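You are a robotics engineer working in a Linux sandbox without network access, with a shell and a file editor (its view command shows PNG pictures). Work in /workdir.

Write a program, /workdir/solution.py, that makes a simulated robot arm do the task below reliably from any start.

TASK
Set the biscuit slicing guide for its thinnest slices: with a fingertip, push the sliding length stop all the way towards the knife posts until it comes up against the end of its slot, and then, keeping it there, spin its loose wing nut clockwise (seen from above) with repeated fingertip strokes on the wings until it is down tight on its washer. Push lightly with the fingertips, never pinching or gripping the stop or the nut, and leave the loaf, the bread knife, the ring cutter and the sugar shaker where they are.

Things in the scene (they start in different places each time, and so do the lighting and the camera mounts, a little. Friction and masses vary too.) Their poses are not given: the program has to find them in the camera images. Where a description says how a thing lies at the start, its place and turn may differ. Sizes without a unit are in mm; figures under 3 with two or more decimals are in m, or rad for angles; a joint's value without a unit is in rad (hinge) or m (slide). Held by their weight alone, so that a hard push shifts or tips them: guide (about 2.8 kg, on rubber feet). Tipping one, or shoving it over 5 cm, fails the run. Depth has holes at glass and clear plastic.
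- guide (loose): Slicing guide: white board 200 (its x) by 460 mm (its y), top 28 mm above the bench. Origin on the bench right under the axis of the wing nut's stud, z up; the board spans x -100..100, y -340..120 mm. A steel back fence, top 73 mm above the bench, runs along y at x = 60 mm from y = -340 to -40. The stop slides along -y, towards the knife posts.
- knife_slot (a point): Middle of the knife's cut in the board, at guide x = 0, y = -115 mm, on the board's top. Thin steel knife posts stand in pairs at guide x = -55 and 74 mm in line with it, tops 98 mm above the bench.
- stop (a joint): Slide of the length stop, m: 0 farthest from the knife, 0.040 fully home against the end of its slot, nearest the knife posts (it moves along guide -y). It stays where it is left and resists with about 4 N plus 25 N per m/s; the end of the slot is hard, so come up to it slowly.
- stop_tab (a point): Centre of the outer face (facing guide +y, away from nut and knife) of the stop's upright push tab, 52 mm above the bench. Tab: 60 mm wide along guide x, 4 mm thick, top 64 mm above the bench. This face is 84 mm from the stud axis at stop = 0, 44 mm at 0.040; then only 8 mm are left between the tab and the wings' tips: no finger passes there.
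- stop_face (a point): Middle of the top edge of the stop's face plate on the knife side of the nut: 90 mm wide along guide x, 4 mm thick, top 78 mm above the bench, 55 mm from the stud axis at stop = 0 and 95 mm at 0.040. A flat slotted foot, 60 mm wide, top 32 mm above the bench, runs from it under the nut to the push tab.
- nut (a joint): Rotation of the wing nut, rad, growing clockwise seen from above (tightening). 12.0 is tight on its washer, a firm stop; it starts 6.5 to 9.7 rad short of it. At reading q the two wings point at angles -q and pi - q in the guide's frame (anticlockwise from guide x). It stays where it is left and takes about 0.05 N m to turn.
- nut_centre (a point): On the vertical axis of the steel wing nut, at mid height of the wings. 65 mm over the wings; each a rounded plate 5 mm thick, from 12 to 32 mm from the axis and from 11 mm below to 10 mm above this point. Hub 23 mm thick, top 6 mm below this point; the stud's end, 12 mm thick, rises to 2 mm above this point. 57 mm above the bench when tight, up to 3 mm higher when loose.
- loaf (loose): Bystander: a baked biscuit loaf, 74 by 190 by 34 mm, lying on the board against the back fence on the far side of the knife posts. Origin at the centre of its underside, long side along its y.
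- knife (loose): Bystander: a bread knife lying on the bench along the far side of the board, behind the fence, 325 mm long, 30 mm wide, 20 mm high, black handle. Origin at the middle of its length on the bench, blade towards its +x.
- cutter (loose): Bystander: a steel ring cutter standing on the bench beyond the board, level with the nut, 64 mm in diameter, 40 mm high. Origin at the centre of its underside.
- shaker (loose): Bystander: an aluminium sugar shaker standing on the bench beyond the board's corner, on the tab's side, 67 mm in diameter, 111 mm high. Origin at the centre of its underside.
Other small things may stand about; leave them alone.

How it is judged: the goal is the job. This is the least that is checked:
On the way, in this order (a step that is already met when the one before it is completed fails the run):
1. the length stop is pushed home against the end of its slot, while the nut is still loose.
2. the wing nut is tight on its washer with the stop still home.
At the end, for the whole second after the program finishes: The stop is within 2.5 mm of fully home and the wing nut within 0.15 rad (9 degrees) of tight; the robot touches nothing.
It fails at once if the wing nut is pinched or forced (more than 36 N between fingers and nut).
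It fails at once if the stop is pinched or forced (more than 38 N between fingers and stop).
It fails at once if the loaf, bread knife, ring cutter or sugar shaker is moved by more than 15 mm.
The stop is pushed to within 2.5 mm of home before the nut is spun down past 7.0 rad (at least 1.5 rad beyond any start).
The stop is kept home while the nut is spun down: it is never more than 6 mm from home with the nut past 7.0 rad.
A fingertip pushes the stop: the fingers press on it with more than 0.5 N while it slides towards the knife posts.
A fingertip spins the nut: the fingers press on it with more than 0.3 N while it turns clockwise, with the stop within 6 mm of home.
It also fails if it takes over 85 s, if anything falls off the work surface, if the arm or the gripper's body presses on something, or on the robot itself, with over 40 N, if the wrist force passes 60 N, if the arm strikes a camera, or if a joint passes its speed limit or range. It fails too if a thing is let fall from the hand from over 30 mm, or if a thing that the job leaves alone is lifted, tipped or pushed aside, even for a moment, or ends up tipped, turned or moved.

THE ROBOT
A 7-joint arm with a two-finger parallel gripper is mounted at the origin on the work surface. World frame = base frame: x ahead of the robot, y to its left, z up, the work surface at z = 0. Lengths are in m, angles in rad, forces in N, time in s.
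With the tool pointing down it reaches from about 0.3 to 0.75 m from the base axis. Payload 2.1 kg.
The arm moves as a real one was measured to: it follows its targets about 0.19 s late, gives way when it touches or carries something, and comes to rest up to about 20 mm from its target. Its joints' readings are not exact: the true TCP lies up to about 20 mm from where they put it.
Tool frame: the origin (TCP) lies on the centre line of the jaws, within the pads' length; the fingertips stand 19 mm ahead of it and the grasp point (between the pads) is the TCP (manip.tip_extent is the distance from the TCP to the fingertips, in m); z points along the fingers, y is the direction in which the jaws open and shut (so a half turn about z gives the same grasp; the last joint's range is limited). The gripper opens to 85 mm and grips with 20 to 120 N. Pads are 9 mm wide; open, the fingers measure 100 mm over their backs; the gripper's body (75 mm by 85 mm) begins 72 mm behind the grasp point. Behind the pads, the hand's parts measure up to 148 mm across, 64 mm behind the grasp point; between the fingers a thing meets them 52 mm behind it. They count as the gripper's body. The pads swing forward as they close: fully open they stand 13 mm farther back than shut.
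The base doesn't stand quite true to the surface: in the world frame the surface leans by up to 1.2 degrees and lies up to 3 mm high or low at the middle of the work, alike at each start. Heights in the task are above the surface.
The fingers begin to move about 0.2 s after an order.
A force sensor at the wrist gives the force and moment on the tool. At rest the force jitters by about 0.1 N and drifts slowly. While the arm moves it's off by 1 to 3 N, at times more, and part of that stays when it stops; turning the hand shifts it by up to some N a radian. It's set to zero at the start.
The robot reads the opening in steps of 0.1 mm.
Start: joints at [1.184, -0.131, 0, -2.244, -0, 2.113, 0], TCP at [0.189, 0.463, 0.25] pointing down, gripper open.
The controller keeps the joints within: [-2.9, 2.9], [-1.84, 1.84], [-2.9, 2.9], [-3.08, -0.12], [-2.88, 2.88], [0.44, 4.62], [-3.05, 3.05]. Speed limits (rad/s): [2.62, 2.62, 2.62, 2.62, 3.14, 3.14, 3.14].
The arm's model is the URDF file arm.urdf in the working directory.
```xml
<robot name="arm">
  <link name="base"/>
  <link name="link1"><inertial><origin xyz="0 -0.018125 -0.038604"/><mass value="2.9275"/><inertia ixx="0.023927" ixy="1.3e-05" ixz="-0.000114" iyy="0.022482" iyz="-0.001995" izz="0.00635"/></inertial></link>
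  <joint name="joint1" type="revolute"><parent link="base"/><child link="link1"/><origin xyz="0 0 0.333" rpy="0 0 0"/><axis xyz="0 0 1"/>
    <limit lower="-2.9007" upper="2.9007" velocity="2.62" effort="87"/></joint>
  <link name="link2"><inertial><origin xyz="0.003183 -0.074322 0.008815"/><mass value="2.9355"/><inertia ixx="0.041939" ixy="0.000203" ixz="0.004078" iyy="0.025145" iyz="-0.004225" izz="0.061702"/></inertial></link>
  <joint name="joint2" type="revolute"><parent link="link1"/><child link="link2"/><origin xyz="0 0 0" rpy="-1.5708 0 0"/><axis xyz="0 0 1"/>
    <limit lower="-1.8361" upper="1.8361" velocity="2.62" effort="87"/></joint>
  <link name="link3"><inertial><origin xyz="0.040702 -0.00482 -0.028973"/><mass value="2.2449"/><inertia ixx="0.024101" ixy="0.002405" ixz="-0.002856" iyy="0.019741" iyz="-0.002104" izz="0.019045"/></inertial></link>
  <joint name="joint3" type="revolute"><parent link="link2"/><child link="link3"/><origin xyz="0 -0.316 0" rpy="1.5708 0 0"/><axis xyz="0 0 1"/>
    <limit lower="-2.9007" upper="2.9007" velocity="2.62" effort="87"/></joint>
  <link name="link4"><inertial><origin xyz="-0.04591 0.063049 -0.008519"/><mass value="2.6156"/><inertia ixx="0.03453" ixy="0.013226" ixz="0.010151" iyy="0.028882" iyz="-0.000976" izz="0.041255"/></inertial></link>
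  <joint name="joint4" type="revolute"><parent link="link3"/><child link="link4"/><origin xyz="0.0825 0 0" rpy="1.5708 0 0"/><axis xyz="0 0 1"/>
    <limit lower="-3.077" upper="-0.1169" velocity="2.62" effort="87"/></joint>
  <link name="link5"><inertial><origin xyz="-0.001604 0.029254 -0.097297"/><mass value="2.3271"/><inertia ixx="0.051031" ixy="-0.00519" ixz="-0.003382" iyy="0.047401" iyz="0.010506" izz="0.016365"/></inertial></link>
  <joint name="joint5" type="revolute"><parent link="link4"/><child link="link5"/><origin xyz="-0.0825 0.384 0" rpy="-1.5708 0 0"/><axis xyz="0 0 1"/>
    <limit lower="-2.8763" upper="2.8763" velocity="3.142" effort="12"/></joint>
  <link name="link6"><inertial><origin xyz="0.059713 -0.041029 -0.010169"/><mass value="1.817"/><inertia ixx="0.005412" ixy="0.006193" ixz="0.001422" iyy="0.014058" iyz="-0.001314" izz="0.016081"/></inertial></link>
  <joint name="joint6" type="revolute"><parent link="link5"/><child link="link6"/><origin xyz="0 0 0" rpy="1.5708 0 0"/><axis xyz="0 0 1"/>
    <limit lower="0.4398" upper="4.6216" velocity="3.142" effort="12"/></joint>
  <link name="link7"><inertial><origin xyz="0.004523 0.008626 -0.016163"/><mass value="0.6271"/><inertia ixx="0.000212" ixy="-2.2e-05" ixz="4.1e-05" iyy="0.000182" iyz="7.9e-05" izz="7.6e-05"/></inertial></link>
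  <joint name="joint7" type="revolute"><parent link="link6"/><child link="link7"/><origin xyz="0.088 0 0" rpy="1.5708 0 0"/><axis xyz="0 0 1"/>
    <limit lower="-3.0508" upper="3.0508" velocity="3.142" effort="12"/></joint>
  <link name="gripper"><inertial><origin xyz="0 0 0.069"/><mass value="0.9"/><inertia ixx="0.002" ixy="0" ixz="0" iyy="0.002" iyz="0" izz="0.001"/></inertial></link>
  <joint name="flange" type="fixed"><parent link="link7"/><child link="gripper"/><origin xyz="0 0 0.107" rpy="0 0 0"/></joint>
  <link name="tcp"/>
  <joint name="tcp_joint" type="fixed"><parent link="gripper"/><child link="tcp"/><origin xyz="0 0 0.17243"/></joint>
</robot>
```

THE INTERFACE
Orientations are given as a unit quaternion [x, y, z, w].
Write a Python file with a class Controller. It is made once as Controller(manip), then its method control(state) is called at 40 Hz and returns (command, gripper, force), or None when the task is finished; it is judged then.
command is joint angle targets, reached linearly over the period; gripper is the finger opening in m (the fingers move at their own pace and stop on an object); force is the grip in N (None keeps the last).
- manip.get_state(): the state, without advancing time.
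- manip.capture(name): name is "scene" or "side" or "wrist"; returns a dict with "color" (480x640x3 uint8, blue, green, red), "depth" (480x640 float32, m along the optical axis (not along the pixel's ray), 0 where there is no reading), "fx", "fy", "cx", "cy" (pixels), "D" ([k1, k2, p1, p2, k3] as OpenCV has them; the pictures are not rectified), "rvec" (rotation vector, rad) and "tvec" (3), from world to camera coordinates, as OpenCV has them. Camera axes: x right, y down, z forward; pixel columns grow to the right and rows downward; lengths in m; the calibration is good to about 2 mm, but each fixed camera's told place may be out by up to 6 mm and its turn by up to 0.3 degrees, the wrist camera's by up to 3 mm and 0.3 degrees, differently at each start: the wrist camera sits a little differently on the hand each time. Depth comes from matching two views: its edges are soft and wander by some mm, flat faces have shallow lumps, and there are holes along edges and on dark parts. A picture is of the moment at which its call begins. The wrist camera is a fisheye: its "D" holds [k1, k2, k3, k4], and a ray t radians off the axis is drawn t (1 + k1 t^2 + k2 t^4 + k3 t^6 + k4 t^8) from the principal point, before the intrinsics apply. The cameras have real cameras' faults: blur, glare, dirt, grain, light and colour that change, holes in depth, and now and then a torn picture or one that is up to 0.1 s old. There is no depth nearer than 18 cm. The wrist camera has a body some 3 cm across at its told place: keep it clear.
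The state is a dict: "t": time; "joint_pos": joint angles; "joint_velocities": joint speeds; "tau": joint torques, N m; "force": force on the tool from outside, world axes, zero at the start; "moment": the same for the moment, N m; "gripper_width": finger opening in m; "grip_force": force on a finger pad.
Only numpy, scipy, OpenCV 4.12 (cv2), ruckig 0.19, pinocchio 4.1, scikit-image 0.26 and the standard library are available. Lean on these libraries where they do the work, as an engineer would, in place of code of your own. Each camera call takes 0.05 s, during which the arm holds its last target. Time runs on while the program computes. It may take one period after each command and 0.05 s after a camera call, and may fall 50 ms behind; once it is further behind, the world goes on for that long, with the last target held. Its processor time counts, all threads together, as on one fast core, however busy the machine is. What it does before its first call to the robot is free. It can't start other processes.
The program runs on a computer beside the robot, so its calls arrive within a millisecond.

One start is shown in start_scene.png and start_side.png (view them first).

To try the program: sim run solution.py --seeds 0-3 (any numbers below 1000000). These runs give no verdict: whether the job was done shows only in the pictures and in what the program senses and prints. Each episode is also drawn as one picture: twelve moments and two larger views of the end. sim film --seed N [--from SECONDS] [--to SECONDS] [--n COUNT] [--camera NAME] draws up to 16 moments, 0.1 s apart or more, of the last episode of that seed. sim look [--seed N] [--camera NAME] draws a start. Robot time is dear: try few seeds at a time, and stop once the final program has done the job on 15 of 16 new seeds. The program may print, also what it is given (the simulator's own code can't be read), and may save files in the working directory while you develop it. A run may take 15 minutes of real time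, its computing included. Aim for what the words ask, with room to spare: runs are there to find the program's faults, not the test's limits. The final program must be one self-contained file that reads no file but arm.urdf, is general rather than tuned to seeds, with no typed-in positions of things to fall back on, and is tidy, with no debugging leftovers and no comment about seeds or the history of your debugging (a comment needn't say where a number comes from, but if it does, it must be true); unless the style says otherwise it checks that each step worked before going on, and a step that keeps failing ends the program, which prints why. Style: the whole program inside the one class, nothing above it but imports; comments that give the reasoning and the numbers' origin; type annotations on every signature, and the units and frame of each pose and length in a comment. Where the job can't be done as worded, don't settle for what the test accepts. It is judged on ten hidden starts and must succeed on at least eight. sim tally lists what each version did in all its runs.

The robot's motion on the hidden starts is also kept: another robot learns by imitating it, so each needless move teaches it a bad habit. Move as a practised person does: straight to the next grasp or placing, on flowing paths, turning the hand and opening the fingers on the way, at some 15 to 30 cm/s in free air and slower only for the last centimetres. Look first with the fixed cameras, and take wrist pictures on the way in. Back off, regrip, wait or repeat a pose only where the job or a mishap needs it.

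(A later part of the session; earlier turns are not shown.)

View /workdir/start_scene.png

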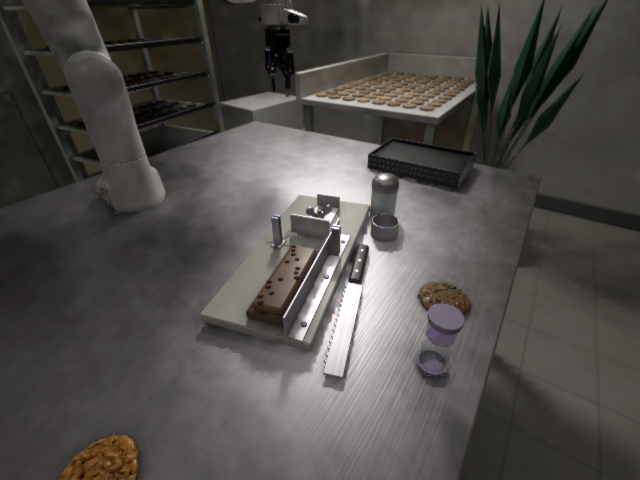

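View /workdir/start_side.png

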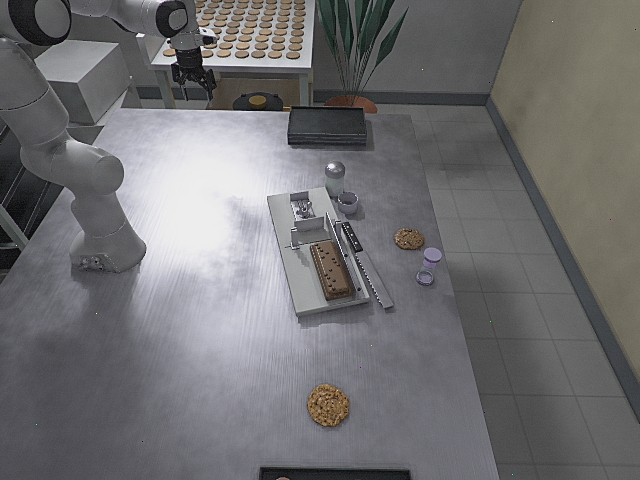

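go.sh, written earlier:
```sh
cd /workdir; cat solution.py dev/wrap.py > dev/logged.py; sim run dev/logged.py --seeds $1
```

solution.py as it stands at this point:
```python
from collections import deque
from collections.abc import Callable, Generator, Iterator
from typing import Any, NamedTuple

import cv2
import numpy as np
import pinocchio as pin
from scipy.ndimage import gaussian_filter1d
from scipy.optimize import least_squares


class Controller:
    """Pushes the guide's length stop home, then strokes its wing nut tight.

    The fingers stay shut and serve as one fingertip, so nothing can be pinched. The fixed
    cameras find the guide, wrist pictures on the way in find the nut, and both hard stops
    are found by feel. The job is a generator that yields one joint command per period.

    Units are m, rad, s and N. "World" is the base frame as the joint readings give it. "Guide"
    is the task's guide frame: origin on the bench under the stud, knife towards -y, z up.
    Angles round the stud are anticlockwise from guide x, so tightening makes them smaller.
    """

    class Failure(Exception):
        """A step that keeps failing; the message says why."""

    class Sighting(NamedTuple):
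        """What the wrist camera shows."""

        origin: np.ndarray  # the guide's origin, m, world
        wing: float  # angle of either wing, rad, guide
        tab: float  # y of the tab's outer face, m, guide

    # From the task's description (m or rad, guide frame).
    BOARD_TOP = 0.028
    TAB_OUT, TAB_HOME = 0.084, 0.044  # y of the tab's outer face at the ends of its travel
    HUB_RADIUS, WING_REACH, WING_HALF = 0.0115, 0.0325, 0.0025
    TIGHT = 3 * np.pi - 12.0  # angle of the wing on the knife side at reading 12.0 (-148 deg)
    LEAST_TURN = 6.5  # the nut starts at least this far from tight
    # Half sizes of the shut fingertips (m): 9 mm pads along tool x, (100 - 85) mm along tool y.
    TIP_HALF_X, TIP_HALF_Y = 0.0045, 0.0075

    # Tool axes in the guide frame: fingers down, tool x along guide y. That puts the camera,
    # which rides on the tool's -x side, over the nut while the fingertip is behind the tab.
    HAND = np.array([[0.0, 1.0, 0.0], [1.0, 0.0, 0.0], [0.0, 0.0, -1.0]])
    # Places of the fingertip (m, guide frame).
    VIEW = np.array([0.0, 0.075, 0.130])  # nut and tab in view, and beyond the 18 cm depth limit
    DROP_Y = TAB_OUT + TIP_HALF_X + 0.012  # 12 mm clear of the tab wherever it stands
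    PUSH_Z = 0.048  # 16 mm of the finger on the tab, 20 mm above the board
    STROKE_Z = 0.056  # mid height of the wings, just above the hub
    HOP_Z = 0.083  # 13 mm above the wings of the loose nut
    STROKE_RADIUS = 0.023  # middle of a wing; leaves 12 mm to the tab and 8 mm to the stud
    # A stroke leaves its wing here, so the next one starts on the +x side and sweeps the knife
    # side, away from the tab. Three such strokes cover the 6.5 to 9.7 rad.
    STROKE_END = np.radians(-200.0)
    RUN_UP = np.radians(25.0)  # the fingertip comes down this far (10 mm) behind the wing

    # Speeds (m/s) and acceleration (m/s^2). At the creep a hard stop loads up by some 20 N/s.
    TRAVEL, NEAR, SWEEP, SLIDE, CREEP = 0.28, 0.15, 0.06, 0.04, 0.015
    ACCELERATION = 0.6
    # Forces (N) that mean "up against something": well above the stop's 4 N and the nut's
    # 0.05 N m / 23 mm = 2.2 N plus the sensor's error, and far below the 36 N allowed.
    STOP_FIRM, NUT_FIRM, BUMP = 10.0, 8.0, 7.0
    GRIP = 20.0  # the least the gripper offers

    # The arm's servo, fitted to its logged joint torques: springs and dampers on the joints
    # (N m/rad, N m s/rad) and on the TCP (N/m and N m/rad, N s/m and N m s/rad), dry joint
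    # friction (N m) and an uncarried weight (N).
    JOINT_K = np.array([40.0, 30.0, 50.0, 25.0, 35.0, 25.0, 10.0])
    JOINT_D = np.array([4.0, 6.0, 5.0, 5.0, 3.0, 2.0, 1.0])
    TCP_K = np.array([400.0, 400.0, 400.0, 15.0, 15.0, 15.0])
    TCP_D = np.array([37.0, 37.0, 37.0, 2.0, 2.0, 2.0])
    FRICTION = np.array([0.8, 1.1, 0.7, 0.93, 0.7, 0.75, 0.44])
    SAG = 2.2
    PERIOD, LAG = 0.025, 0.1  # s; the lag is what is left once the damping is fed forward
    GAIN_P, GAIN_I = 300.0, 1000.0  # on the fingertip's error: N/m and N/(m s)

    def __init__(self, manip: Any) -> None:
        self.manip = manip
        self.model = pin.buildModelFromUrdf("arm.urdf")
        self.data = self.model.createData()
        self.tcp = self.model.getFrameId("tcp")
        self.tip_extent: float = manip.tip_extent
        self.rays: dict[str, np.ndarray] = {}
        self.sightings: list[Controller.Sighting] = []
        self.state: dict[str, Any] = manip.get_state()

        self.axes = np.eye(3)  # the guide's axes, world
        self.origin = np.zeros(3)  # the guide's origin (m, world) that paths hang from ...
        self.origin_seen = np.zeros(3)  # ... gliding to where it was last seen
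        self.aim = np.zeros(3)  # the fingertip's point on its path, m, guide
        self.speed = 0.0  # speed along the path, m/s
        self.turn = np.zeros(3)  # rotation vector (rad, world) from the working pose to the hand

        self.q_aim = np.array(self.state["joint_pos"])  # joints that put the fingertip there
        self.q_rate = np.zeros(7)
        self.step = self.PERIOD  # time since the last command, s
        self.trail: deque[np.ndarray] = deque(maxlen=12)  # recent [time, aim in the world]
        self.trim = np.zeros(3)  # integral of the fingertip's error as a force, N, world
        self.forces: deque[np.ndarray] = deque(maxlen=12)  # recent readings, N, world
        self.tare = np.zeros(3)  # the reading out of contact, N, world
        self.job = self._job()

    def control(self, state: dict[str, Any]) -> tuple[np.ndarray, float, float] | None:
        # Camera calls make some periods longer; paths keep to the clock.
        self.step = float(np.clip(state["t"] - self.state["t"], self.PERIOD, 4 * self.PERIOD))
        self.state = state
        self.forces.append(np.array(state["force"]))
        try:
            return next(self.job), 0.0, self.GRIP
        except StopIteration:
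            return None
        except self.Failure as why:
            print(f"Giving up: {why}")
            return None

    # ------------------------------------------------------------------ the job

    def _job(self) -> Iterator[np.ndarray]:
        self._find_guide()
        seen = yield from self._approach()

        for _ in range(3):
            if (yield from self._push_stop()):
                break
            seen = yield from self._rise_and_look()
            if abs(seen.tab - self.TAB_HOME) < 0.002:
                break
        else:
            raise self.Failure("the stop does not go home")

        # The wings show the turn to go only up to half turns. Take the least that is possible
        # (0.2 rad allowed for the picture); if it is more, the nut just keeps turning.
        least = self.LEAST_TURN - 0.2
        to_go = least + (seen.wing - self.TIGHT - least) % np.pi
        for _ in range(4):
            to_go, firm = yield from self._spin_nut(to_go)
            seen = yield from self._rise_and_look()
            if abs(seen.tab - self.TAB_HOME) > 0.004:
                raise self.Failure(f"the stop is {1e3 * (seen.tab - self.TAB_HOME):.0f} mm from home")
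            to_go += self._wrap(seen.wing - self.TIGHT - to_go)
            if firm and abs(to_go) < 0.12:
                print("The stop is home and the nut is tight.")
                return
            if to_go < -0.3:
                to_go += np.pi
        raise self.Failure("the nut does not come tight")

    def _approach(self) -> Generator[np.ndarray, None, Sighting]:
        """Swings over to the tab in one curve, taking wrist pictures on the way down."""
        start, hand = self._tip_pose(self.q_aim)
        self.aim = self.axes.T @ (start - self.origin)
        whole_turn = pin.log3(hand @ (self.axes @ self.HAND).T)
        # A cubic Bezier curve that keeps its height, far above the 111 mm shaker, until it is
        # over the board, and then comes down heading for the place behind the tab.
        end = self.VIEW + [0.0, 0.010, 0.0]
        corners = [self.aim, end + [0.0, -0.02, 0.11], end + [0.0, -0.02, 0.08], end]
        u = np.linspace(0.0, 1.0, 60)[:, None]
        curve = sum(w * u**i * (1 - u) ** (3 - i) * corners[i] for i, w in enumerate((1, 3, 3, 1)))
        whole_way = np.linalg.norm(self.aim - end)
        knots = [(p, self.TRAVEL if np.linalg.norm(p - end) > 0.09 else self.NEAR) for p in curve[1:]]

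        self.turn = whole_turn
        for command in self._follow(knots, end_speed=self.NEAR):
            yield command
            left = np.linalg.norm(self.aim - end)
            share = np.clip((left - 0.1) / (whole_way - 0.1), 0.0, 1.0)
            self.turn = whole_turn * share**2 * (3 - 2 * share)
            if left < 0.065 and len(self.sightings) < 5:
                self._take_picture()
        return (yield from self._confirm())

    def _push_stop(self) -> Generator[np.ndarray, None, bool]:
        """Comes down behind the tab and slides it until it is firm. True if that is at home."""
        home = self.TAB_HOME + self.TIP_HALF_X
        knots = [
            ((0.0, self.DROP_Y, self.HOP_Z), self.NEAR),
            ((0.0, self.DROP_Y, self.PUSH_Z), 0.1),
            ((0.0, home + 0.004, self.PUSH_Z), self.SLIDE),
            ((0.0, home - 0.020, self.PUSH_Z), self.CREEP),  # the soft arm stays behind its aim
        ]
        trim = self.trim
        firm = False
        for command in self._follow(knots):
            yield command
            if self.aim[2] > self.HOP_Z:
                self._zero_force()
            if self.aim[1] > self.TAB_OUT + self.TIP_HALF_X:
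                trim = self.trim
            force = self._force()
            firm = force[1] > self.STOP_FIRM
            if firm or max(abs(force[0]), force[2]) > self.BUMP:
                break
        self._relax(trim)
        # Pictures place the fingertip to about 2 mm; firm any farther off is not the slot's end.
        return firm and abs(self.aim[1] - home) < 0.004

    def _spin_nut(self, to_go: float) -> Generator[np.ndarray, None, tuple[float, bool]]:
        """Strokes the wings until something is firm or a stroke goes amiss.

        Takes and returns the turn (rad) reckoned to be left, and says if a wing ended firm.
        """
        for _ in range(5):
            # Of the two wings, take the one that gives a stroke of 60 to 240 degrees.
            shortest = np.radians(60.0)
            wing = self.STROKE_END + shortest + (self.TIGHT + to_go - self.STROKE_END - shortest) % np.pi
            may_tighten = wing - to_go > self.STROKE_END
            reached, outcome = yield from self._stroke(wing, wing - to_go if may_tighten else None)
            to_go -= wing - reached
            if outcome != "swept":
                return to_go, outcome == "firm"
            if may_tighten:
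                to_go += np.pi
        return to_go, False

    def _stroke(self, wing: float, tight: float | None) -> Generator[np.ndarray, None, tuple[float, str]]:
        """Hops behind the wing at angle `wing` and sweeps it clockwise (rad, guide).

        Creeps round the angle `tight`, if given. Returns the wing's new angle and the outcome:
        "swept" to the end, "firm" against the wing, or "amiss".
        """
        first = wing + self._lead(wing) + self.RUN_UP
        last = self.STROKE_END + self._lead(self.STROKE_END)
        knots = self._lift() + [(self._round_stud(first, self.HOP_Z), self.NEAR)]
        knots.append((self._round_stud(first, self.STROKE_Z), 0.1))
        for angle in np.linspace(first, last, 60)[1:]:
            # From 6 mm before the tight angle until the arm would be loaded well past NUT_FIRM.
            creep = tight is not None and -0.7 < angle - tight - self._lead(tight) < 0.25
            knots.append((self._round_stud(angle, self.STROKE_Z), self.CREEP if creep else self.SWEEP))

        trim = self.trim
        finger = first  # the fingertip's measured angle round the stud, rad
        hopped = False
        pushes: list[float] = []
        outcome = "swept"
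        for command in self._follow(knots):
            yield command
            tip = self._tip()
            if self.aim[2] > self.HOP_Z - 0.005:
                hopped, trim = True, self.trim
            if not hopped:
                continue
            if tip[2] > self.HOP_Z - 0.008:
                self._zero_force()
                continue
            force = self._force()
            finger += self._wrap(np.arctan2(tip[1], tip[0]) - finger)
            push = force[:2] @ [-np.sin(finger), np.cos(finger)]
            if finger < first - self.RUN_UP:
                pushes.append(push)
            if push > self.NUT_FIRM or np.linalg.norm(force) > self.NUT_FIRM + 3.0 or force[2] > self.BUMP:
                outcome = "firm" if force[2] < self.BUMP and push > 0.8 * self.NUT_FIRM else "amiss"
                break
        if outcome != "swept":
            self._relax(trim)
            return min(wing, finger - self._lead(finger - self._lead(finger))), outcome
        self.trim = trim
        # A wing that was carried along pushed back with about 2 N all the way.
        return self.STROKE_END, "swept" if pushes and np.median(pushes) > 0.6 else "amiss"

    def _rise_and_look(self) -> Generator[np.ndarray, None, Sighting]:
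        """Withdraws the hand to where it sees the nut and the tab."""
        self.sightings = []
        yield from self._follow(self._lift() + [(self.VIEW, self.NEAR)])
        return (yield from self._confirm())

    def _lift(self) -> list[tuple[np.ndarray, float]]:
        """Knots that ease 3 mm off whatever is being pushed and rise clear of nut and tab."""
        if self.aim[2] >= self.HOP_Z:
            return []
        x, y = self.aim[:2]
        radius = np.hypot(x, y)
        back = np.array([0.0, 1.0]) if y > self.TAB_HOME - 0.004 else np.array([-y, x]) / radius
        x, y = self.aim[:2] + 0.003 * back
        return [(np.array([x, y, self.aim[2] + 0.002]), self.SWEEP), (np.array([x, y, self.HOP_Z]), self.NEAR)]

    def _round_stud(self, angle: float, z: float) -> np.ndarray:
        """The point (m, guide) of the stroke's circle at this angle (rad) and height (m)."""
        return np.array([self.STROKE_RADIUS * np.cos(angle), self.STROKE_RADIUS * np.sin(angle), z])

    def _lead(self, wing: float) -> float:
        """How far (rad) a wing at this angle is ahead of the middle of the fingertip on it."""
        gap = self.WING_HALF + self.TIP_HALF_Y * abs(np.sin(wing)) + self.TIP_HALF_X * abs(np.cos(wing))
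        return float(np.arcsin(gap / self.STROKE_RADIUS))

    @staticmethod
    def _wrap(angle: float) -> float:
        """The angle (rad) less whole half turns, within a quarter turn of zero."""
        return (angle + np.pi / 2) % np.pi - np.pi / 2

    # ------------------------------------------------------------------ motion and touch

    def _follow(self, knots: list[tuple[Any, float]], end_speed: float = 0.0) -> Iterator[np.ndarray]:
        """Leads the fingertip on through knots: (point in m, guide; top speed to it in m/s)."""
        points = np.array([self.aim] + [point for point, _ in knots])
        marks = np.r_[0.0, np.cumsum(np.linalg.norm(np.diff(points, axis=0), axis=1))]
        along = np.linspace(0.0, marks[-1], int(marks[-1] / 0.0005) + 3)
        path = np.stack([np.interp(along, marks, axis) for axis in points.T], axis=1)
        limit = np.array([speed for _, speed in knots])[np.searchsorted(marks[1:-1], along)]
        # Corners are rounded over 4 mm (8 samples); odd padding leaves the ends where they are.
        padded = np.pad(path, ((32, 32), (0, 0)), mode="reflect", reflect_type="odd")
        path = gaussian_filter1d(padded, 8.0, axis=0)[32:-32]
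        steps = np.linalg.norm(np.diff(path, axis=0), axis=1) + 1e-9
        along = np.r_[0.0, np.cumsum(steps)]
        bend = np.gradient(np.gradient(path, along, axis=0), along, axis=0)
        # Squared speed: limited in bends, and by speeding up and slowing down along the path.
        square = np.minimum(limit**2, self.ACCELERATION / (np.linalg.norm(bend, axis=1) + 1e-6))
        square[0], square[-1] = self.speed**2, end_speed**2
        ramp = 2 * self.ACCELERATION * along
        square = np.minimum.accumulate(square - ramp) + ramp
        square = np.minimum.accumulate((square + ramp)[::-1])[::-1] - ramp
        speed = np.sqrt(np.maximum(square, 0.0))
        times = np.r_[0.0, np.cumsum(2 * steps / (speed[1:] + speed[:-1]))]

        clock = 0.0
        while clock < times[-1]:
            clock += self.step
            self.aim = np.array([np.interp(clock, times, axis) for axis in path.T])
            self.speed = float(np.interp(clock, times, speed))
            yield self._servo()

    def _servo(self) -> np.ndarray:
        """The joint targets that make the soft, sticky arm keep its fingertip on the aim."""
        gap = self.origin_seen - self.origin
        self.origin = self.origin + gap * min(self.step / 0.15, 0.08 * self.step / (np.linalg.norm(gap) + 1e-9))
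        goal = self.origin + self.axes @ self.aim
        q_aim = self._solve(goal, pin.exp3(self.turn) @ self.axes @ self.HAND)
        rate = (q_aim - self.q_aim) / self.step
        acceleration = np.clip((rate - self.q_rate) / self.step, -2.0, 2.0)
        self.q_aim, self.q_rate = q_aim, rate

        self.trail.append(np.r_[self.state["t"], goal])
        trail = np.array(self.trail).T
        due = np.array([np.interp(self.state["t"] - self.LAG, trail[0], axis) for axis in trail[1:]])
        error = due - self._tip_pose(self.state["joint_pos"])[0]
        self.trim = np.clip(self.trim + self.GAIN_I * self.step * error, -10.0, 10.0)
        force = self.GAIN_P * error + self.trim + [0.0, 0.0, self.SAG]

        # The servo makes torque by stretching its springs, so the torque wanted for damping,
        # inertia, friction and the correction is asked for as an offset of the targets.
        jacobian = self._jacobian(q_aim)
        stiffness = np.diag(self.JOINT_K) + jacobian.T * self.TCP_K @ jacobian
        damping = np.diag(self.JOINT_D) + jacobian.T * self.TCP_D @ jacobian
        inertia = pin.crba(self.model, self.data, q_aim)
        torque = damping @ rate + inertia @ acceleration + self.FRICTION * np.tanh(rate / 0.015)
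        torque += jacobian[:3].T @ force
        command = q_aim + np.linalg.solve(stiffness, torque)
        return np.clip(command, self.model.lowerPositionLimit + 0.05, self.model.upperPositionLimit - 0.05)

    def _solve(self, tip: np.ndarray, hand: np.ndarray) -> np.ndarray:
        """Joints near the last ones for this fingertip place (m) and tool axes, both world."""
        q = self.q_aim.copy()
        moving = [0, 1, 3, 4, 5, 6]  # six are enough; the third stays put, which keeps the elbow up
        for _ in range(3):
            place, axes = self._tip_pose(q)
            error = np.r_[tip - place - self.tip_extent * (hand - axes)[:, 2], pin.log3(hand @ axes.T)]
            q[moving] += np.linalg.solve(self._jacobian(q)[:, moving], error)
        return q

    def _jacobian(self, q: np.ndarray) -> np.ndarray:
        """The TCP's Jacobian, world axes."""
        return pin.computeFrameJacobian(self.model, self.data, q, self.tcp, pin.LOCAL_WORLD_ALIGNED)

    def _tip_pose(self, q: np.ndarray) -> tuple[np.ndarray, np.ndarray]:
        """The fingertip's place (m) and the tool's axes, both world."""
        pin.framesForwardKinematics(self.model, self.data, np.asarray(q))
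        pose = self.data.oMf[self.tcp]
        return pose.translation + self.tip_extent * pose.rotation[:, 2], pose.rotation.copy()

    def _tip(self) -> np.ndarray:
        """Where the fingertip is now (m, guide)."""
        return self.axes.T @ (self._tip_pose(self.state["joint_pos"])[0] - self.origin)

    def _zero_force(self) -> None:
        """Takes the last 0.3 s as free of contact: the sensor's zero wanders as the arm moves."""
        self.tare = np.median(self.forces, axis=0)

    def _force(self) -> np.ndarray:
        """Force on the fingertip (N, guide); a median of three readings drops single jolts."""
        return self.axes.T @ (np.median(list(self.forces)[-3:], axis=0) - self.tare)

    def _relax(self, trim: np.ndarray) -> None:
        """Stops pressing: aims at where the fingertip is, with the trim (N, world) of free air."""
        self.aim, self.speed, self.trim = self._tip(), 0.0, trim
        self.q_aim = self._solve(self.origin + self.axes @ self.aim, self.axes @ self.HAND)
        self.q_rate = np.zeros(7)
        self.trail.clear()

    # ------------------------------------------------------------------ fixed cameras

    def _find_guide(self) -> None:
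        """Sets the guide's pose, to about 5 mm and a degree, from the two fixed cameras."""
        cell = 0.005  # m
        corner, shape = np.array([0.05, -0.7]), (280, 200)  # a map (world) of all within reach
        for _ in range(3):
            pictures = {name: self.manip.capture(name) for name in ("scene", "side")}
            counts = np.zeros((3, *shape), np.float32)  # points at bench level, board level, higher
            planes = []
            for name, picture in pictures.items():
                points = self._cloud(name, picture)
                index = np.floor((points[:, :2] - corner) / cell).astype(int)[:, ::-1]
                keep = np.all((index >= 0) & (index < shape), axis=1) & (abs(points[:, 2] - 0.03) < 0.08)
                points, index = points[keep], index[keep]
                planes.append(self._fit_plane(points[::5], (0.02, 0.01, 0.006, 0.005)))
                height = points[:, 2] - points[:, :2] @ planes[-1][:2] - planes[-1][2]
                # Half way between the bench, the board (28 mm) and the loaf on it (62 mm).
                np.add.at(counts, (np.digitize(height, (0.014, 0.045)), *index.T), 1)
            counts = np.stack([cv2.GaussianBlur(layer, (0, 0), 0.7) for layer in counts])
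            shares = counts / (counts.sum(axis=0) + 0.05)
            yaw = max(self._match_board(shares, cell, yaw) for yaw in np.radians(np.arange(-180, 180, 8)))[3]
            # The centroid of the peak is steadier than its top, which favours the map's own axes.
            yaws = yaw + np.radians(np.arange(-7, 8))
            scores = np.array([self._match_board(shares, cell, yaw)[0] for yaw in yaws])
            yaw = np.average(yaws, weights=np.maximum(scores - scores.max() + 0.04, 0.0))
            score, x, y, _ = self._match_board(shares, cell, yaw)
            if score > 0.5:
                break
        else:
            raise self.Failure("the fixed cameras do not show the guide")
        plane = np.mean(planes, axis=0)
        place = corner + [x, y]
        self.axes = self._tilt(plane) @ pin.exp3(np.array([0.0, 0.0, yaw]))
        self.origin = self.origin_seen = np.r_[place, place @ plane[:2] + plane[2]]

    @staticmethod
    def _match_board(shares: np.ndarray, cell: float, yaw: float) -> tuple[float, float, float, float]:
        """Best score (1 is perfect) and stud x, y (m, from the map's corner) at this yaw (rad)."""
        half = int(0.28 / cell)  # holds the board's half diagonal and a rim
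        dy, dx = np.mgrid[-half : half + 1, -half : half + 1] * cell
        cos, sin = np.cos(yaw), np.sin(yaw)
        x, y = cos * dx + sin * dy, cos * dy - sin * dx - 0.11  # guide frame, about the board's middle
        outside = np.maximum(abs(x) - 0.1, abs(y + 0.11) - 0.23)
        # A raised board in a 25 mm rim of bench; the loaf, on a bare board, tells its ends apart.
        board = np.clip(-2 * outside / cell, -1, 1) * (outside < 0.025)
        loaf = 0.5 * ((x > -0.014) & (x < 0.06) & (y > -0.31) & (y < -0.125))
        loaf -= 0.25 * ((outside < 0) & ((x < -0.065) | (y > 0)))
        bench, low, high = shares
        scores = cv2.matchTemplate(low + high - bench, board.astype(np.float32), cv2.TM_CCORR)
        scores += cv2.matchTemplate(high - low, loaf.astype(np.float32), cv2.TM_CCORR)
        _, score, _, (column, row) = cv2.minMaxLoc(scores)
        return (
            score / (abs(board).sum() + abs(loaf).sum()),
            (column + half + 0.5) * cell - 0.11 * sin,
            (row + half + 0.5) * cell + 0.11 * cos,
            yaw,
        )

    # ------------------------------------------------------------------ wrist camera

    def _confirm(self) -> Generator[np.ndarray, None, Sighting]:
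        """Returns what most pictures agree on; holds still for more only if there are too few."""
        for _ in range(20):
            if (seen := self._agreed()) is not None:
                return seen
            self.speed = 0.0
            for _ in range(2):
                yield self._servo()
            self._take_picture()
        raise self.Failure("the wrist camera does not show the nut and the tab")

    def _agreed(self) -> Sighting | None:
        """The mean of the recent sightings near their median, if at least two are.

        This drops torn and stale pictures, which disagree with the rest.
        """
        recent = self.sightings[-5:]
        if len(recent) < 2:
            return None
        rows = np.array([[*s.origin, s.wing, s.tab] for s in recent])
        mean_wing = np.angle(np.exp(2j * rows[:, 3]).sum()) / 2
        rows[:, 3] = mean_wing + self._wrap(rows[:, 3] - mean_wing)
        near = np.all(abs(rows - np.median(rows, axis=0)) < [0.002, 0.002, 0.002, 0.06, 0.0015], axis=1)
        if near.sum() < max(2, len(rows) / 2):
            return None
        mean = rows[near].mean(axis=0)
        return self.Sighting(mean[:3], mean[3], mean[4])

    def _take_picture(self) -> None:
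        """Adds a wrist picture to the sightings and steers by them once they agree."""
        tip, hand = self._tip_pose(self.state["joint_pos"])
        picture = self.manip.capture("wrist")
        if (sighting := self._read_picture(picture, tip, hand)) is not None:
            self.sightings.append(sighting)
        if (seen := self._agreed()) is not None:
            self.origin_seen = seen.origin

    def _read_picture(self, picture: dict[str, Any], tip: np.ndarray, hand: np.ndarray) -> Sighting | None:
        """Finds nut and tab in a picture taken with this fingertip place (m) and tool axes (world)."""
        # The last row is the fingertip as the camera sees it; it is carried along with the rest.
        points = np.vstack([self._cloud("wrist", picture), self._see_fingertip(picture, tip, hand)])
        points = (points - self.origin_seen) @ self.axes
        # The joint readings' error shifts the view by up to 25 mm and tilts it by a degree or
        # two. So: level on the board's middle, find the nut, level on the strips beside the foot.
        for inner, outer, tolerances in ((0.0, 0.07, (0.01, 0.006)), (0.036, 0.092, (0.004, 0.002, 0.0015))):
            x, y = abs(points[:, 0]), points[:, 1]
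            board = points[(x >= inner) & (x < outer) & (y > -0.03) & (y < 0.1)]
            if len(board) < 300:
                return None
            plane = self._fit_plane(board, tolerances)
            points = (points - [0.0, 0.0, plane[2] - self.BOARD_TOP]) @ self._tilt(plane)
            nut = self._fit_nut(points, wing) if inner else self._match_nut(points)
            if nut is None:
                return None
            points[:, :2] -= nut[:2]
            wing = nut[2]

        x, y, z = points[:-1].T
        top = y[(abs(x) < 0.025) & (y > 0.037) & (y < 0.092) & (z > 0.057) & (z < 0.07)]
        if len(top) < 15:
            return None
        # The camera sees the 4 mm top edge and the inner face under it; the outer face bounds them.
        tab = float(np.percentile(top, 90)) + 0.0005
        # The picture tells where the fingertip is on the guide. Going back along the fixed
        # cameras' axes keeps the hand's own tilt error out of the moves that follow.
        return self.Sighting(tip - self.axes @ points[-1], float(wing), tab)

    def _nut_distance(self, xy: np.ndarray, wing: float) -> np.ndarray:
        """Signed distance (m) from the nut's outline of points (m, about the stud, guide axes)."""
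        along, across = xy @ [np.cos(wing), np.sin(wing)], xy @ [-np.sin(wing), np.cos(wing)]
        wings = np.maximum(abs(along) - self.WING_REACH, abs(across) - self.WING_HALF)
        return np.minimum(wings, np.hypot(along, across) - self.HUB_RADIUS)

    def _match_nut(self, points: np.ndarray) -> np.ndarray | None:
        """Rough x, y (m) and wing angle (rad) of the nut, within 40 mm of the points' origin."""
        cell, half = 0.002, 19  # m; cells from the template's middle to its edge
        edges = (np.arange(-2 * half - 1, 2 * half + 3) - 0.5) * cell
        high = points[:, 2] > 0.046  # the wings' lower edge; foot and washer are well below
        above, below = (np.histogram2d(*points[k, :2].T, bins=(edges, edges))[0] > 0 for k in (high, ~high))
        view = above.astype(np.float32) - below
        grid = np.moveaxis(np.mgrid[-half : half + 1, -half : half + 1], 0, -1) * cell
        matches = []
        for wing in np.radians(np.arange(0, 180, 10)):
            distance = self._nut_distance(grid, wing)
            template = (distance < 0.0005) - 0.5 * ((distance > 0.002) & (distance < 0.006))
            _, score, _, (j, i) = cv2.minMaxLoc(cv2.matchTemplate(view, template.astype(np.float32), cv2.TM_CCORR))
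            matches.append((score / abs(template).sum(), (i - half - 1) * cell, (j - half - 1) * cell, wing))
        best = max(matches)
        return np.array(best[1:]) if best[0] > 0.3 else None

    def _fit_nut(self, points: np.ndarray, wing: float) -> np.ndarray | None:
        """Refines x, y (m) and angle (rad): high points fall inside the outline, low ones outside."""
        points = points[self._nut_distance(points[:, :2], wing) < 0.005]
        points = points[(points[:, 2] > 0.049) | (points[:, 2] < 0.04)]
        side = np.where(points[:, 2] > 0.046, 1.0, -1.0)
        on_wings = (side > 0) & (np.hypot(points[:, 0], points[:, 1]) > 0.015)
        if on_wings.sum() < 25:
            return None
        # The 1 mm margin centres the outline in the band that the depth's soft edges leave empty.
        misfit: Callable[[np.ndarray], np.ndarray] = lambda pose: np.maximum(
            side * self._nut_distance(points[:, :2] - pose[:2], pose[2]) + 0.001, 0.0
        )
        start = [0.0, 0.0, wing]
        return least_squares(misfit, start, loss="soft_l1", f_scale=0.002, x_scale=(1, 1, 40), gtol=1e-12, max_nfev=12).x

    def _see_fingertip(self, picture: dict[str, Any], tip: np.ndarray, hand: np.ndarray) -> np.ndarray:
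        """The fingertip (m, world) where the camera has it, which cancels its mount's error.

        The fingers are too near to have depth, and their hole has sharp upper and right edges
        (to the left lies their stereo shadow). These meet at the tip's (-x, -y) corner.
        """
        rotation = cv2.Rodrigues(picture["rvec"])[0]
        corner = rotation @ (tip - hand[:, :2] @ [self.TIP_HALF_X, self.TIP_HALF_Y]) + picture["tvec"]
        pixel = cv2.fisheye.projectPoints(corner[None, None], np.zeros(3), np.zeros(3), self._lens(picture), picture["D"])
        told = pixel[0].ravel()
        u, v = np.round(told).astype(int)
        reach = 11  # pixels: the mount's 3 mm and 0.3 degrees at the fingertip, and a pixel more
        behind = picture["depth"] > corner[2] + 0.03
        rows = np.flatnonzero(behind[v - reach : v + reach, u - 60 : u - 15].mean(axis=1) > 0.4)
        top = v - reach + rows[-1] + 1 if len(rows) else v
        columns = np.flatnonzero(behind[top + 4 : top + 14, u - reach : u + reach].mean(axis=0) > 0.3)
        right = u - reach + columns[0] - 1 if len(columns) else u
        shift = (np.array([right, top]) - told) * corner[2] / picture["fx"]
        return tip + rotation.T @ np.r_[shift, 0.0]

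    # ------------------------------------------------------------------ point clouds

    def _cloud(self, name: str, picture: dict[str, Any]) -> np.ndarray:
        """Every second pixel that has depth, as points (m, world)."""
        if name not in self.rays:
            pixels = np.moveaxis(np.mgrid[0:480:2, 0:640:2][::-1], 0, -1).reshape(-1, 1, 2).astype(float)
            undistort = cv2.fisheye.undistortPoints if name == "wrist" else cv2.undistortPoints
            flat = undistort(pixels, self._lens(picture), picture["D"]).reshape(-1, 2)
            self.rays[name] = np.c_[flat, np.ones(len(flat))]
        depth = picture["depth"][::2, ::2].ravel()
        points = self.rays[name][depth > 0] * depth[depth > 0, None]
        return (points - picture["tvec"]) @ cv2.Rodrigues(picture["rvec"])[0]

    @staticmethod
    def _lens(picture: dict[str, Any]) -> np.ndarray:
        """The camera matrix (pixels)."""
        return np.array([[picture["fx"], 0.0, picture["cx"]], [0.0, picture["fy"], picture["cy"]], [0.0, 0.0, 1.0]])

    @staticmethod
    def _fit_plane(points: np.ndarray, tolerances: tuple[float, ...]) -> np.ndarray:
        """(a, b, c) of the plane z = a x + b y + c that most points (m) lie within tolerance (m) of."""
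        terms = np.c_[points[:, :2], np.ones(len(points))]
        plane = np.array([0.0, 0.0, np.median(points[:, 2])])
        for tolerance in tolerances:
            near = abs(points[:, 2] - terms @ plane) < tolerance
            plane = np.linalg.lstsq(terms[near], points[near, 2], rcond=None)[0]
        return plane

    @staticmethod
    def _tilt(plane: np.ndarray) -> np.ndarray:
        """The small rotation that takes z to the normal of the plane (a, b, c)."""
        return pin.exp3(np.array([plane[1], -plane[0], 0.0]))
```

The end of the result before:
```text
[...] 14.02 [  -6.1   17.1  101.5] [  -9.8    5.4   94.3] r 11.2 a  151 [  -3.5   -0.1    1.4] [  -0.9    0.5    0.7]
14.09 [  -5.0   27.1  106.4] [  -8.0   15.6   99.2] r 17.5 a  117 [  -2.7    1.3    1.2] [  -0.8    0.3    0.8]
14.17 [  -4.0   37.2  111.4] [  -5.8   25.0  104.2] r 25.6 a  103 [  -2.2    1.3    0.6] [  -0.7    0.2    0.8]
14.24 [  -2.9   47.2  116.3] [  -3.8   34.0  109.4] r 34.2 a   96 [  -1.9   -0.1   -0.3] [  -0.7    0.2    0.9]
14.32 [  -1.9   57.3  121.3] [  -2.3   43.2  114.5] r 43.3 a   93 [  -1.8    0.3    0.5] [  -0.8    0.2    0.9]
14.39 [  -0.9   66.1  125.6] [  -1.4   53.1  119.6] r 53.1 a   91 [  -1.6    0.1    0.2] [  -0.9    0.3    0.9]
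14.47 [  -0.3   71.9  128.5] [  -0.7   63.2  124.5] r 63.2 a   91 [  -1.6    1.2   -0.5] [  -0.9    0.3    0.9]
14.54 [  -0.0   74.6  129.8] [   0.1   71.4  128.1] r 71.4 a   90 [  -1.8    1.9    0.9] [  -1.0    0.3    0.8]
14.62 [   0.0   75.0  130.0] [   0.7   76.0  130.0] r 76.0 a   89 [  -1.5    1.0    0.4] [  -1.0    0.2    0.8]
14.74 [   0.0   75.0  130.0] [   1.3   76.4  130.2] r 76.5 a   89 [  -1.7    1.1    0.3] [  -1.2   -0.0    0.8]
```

```bash
cd /workdir; python - <<'E'
s=open('solution.py').read()
def rep(a,b):
    global s
    assert s.count(a)==1,a
    s=s.replace(a,b)
rep('''        gap = self.origin_seen - self.origin
        self.origin = self.origin + gap * min(self.step / 0.15, 0.08 * self.step / (np.linalg.norm(gap) + 1e-9))
''','''        # Two lags in series blend a new sighting into the path within 0.6 s, without a jolt.
        share = 1.0 - np.exp(-self.step / 0.11)
        self.origin_midway = self.origin_midway + share * (self.origin_seen - self.origin_midway)
        self.origin = self.origin + share * (self.origin_midway - self.origin)
''')
rep('''        self.origin = np.zeros(3)  # the guide's origin (m, world) that paths hang from ...
        self.origin_seen = np.zeros(3)  # ... gliding to where it was last seen
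''','''        # The guide's origin (m, world): as last seen, partly smoothed, and as the paths use it.
        self.origin_seen = self.origin_midway = self.origin = np.zeros(3)
''')
rep("self.origin = self.origin_seen = np.r_[place","self.origin_seen = self.origin_midway = self.origin = np.r_[place")
rep('''        self.forces: deque[np.ndarray] = deque(maxlen=12)  # recent readings, N, world
        self.tare = np.zeros(3)  # the reading out of contact, N, world
''','''        self.forces: deque[np.ndarray] = deque(maxlen=3)  # the latest readings, N, world
        self.free_forces = deque([np.zeros(3)], maxlen=60)  # the latest out of contact, N, world
''')
a=s.index('    def _zero_force'); b=s.index('    def _relax')
s=s[:a]+'''    def _force(self) -> np.ndarray:
        """Force on the fingertip (N, guide), less single jolts and the sensor's wandering zero."""
        return self.axes.T @ (np.median(self.forces, axis=0) - np.median(self.free_forces, axis=0))

'''+s[b:]
rep('''        self.forces.append(np.array(state["force"]))
''','''        self.forces.append(np.array(state["force"]))
        if self._tip()[2] > self.CLEAR_Z:
            self.free_forces.append(self.forces[-1])
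''')
rep('''            if self.aim[2] > self.HOP_Z:
                self._zero_force()
''','')
rep('''            if not hopped:
                continue
            if tip[2] > self.HOP_Z - 0.008:
                self._zero_force()
                continue
''','''            if not hopped or tip[2] > self.CLEAR_Z:
                continue
''')
rep('''            if self.aim[2] > self.HOP_Z - 0.005:
''','''            if tip[2] > self.CLEAR_Z:
''')
rep('''    STROKE_Z = 0.056  # mid height of the wings, just above the hub
''','''    STROKE_Z = 0.057  # mid height of the wings, just above the hub
    CLEAR_Z = 0.076  # higher than this the fingertip is clear of the wings (70 mm) and the tab
''')
rep("STROKE_RADIUS = 0.023  # middle of a wing; leaves 12 mm to the tab and 8 mm to the stud","STROKE_RADIUS = 0.024  # near the middle of a wing; leaves some 10 mm to the tab and to the stud")
rep("0.05 N m / 23 mm = 2.2 N","0.05 N m / 24 mm = 2.1 N")
open('solution.py','w').write(s)
E
sh dev/go.sh 1-4
```

```text
seed 1: ran (16.1 s, 0.1 s of it while the program computed)
  peaks (forces smoothed over 0.04 s; joint_speed as a share of its limit): {'wrist_N': 11.19, 'joint_speed': 0.55}
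  printed:
    key 0.621_0.219 yaw 34.1
     pic 2.05 [-16.3  93.6 200. ] (array([10.9, -6.6,  9.8]), '150.3 77.7') [1.6 0.9]
     pic 2.12 [-12.   86.3 193.1] (array([10.4, -6.4,  9.9]), '150.1 76.1') [1.6 0.9]
     pic 2.20 [-10.6  82.5 182.7] (array([10.8, -6.3, 10. ]), '149.9 76.5') [1.6 0.9]
     pic 2.27 [-10.2  81.1 172.8] (array([11.2, -6.5, 10. ]), '150.3 77.4') [1.6 0.9]
     pic 2.35 [ -7.4  79.7 166.2] (array([11.1, -6.5, 10. ]), '149.7 76.4') [1.6 0.9]
    push 5.10 True [-1.1 51.6 47.2] [-1.5 10.1 -2.5]
    stroke 7.70 from -30 None -> -200.0 swept [-23.3  -7.2  57.4] [ 1.4 -3.5 -0.2]
    stroke 10.25 from -20 None -> -200.0 swept [-21.9  -6.5  57.5] [ 3.  -3.2  0.6]
    stroke 13.38 from -20 -148 -> -148.1 firm [-12.8 -19.4  57.7] [ 6.5 -5.1 -0.8]
     pic 14.65 [ -0.4  75.5 129.3] (array([10.3, -7.1, 10.2]), '31.9 44.0') [1.6 0.9]
     pic 14.75 [ -0.5  75.  129.3] (array([10.7, -6.8, 10.2]), '31.8 44.1') [1.6 0.9]
    The stop is home and the nut is tight.
seed 2: ran (16.14 s, 0.09 s of it while the program computed)
  peaks (forces smoothed over 0.04 s; joint_speed as a share of its limit): {'wrist_N': 11.34, 'joint_speed': 0.31}
  printed:
    key 0.537_-0.013 yaw -2.2
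     pic 2.39 [-22.4  93.1 199.1] (array([ 13.2, -13.1,   8.4]), '94.3 72.5') [ 2.4 -1.7]
     pic 2.47 [-15.3  86.4 193.1] (array([ 13.3, -13.4,   8.5]), '93.5 72.6') [ 2.4 -1.7]
     pic 2.54 [-12.9  84.5 183.7] (array([ 13.4, -12.9,   8.6]), '93.5 72.6') [ 2.4 -1.7]
     pic 2.62 [-12.1  84.4 174.6] (array([ 13.5, -13.4,   8.7]), '93.8 72.6') [ 2.4 -1.7]
     pic 2.69 [ -8.3  82.  167.9] (array([ 13.3, -13.1,   8.6]), '93.9 71.9') [ 2.4 -1.7]
    push 5.42 True [ 1.3 52.  47.9] [-2.2 10.3  2.5]
    stroke 7.77 from -86 None -> -200.0 swept [-23.9  -5.8  57.7] [ 2.5 -3.3 -0.4]
    stroke 10.32 from -20 None -> -200.0 swept [-23.5  -6.9  57.3] [ 2.9 -3.5 -0.1]
    stroke 13.39 from -20 -148 -> -147.3 firm [-12.7 -20.1  58.1] [ 6.5 -5.  -0.5]
     pic 14.69 [  0.3  75.9 130. ] (array([ 13.5, -13. ,   8.9]), '31.7 43.3') [ 2.4 -1.7]
     pic 14.79 [  0.4  75.2 130. ] (array([ 13.6, -12.9,   8.9]), '32.4 43.6') [ 2.4 -1.7]
    The stop is home and the nut is tight.
seed 3: ran (16.4 s, 0.1 s of it while the program computed)
  peaks (forces smoothed over 0.04 s; joint_speed as a share of its limit): {'wrist_N': 11.23, 'joint_speed': 0.5}
  printed:
    key 0.425_0.099 yaw 14.4
     pic 1.82 [ -9.5  92.2 199.7] (array([16.7, -6.3, 13.3]), '149.1 81.1') [ 0.7 -1.7]
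     pic 1.90 [ -5.   84.9 193.3] (array([16. , -6.2, 13.2]), '148.9 80.2') [ 0.7 -1.2]
     pic 1.98 [ -6.2  81.5 181.8] (array([15.5, -5.5, 13.2]), '149.1 79.8') [ 0.7 -1.2]
     pic 2.05 [ -8.9  80.7 171. ] (array([16.1, -6.1, 13.1]), '149.1 80.7') [ 0.7 -1.2]
     pic 2.12 [ -8.   79.6 163.4] (array([16.3, -6. , 13.1]), '148.9 80.3') [ 0.7 -1.2]
    push 4.65 False [-0.2 53.1 46.4] [-3.9 10.3 -0.2]
     pic 5.55 [  0.5  76.2 131.3] (array([16.2, -5.9, 13. ]), '148.6 44.4') [ 0.7 -1.2]
     pic 5.65 [  0.4  75.9 130.9] (array([15.6, -5.5, 13.2]), '148.7 43.7') [ 0.7 -1.3]
    stroke 8.07 from -31 None -> -200.0 swept [-23.8  -4.9  57.7] [ 2.4 -2.9  0.4]
    stroke 10.62 from -20 None -> -200.0 swept [-23.7  -6.   57.6] [ 1.9 -3.1 -0.1]
    stroke 13.68 from -20 -148 -> -150.0 firm [-13.9 -19.4  58.1] [ 6.3 -5.  -1.4]
     pic 14.95 [  0.5  75.9 130.3] (array([15.8, -5.6, 13. ]), '32.5 43.9') [ 0.7 -1.2]
     pic 15.05 [  0.5  75.5 130.2] (array([15.8, -5.5, 13.1]), '32.5 43.1') [ 0.7 -1.2]
    The stop is home and the nut is tight.
seed 4: ran (16.03 s, 0.08 s of it while the program computed)
  peaks (forces smoothed over 0.04 s; joint_speed as a share of its limit): {'wrist_N': 10.58, 'joint_speed': 0.25}
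  printed:
    key 0.461_0.066 yaw -20.4
     pic 2.08 [-22.4  80.6 197.5] (array([24.3,  3.2,  4.2]), '158.5 71.6') [-1.  -1.2]
     pic 2.16 [-14.2  77.6 189.9] (array([24.1,  3. ,  4.3]), '158.4 71.2') [-1.  -1.2]
     pic 2.23 [-14.1  75.  180. ] (array([24.3,  3. ,  4.3]), '158.6 71.8') [-1.  -1.2]
     pic 2.31 [-16.1  73.6 170.8] (array([24.8,  2.8,  4.2]), '158.4 72.5') [-1.  -1.7]
     pic 2.38 [-12.7  74.  163.4] (array([24. ,  2.7,  4.3]), '158.7 71.7') [-1.  -1.3]
    push 5.08 True [ 0.4 51.3 48.2] [-0.9 10.1 -1.1]
    stroke 7.71 from -21 None -> -200.0 swept [-23.9  -5.3  56.4] [ 2.8 -2.5  0.6]
    stroke 10.26 from -20 None -> -200.0 swept [-23.9  -6.   56.5] [ 2.7 -1.6  0.5]
    stroke 13.28 from -20 -148 -> -147.1 firm [-12.4 -19.8  57.4] [ 7.1 -3.9  0. ]
     pic 14.58 [  0.9  76.9 130.3] (array([24.3,  2.9,  4.4]), '31.7 43.0') [-1.  -1.2]
     pic 14.68 [  1.   76.4 130.1] (array([24.5,  3.1,  4.4]), '31.5 43.4') [-1.  -1.3]
    The stop is home and the nut is tight.
seed 1 drawn, picture: /workdir/pics/film_14_1.png
seed 2 drawn, picture: /workdir/pics/film_14_2.png
seed 3 drawn, picture: /workdir/pics/film_14_3.png
seed 4 drawn, picture: /workdir/pics/film_14_4.png
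4 run
```

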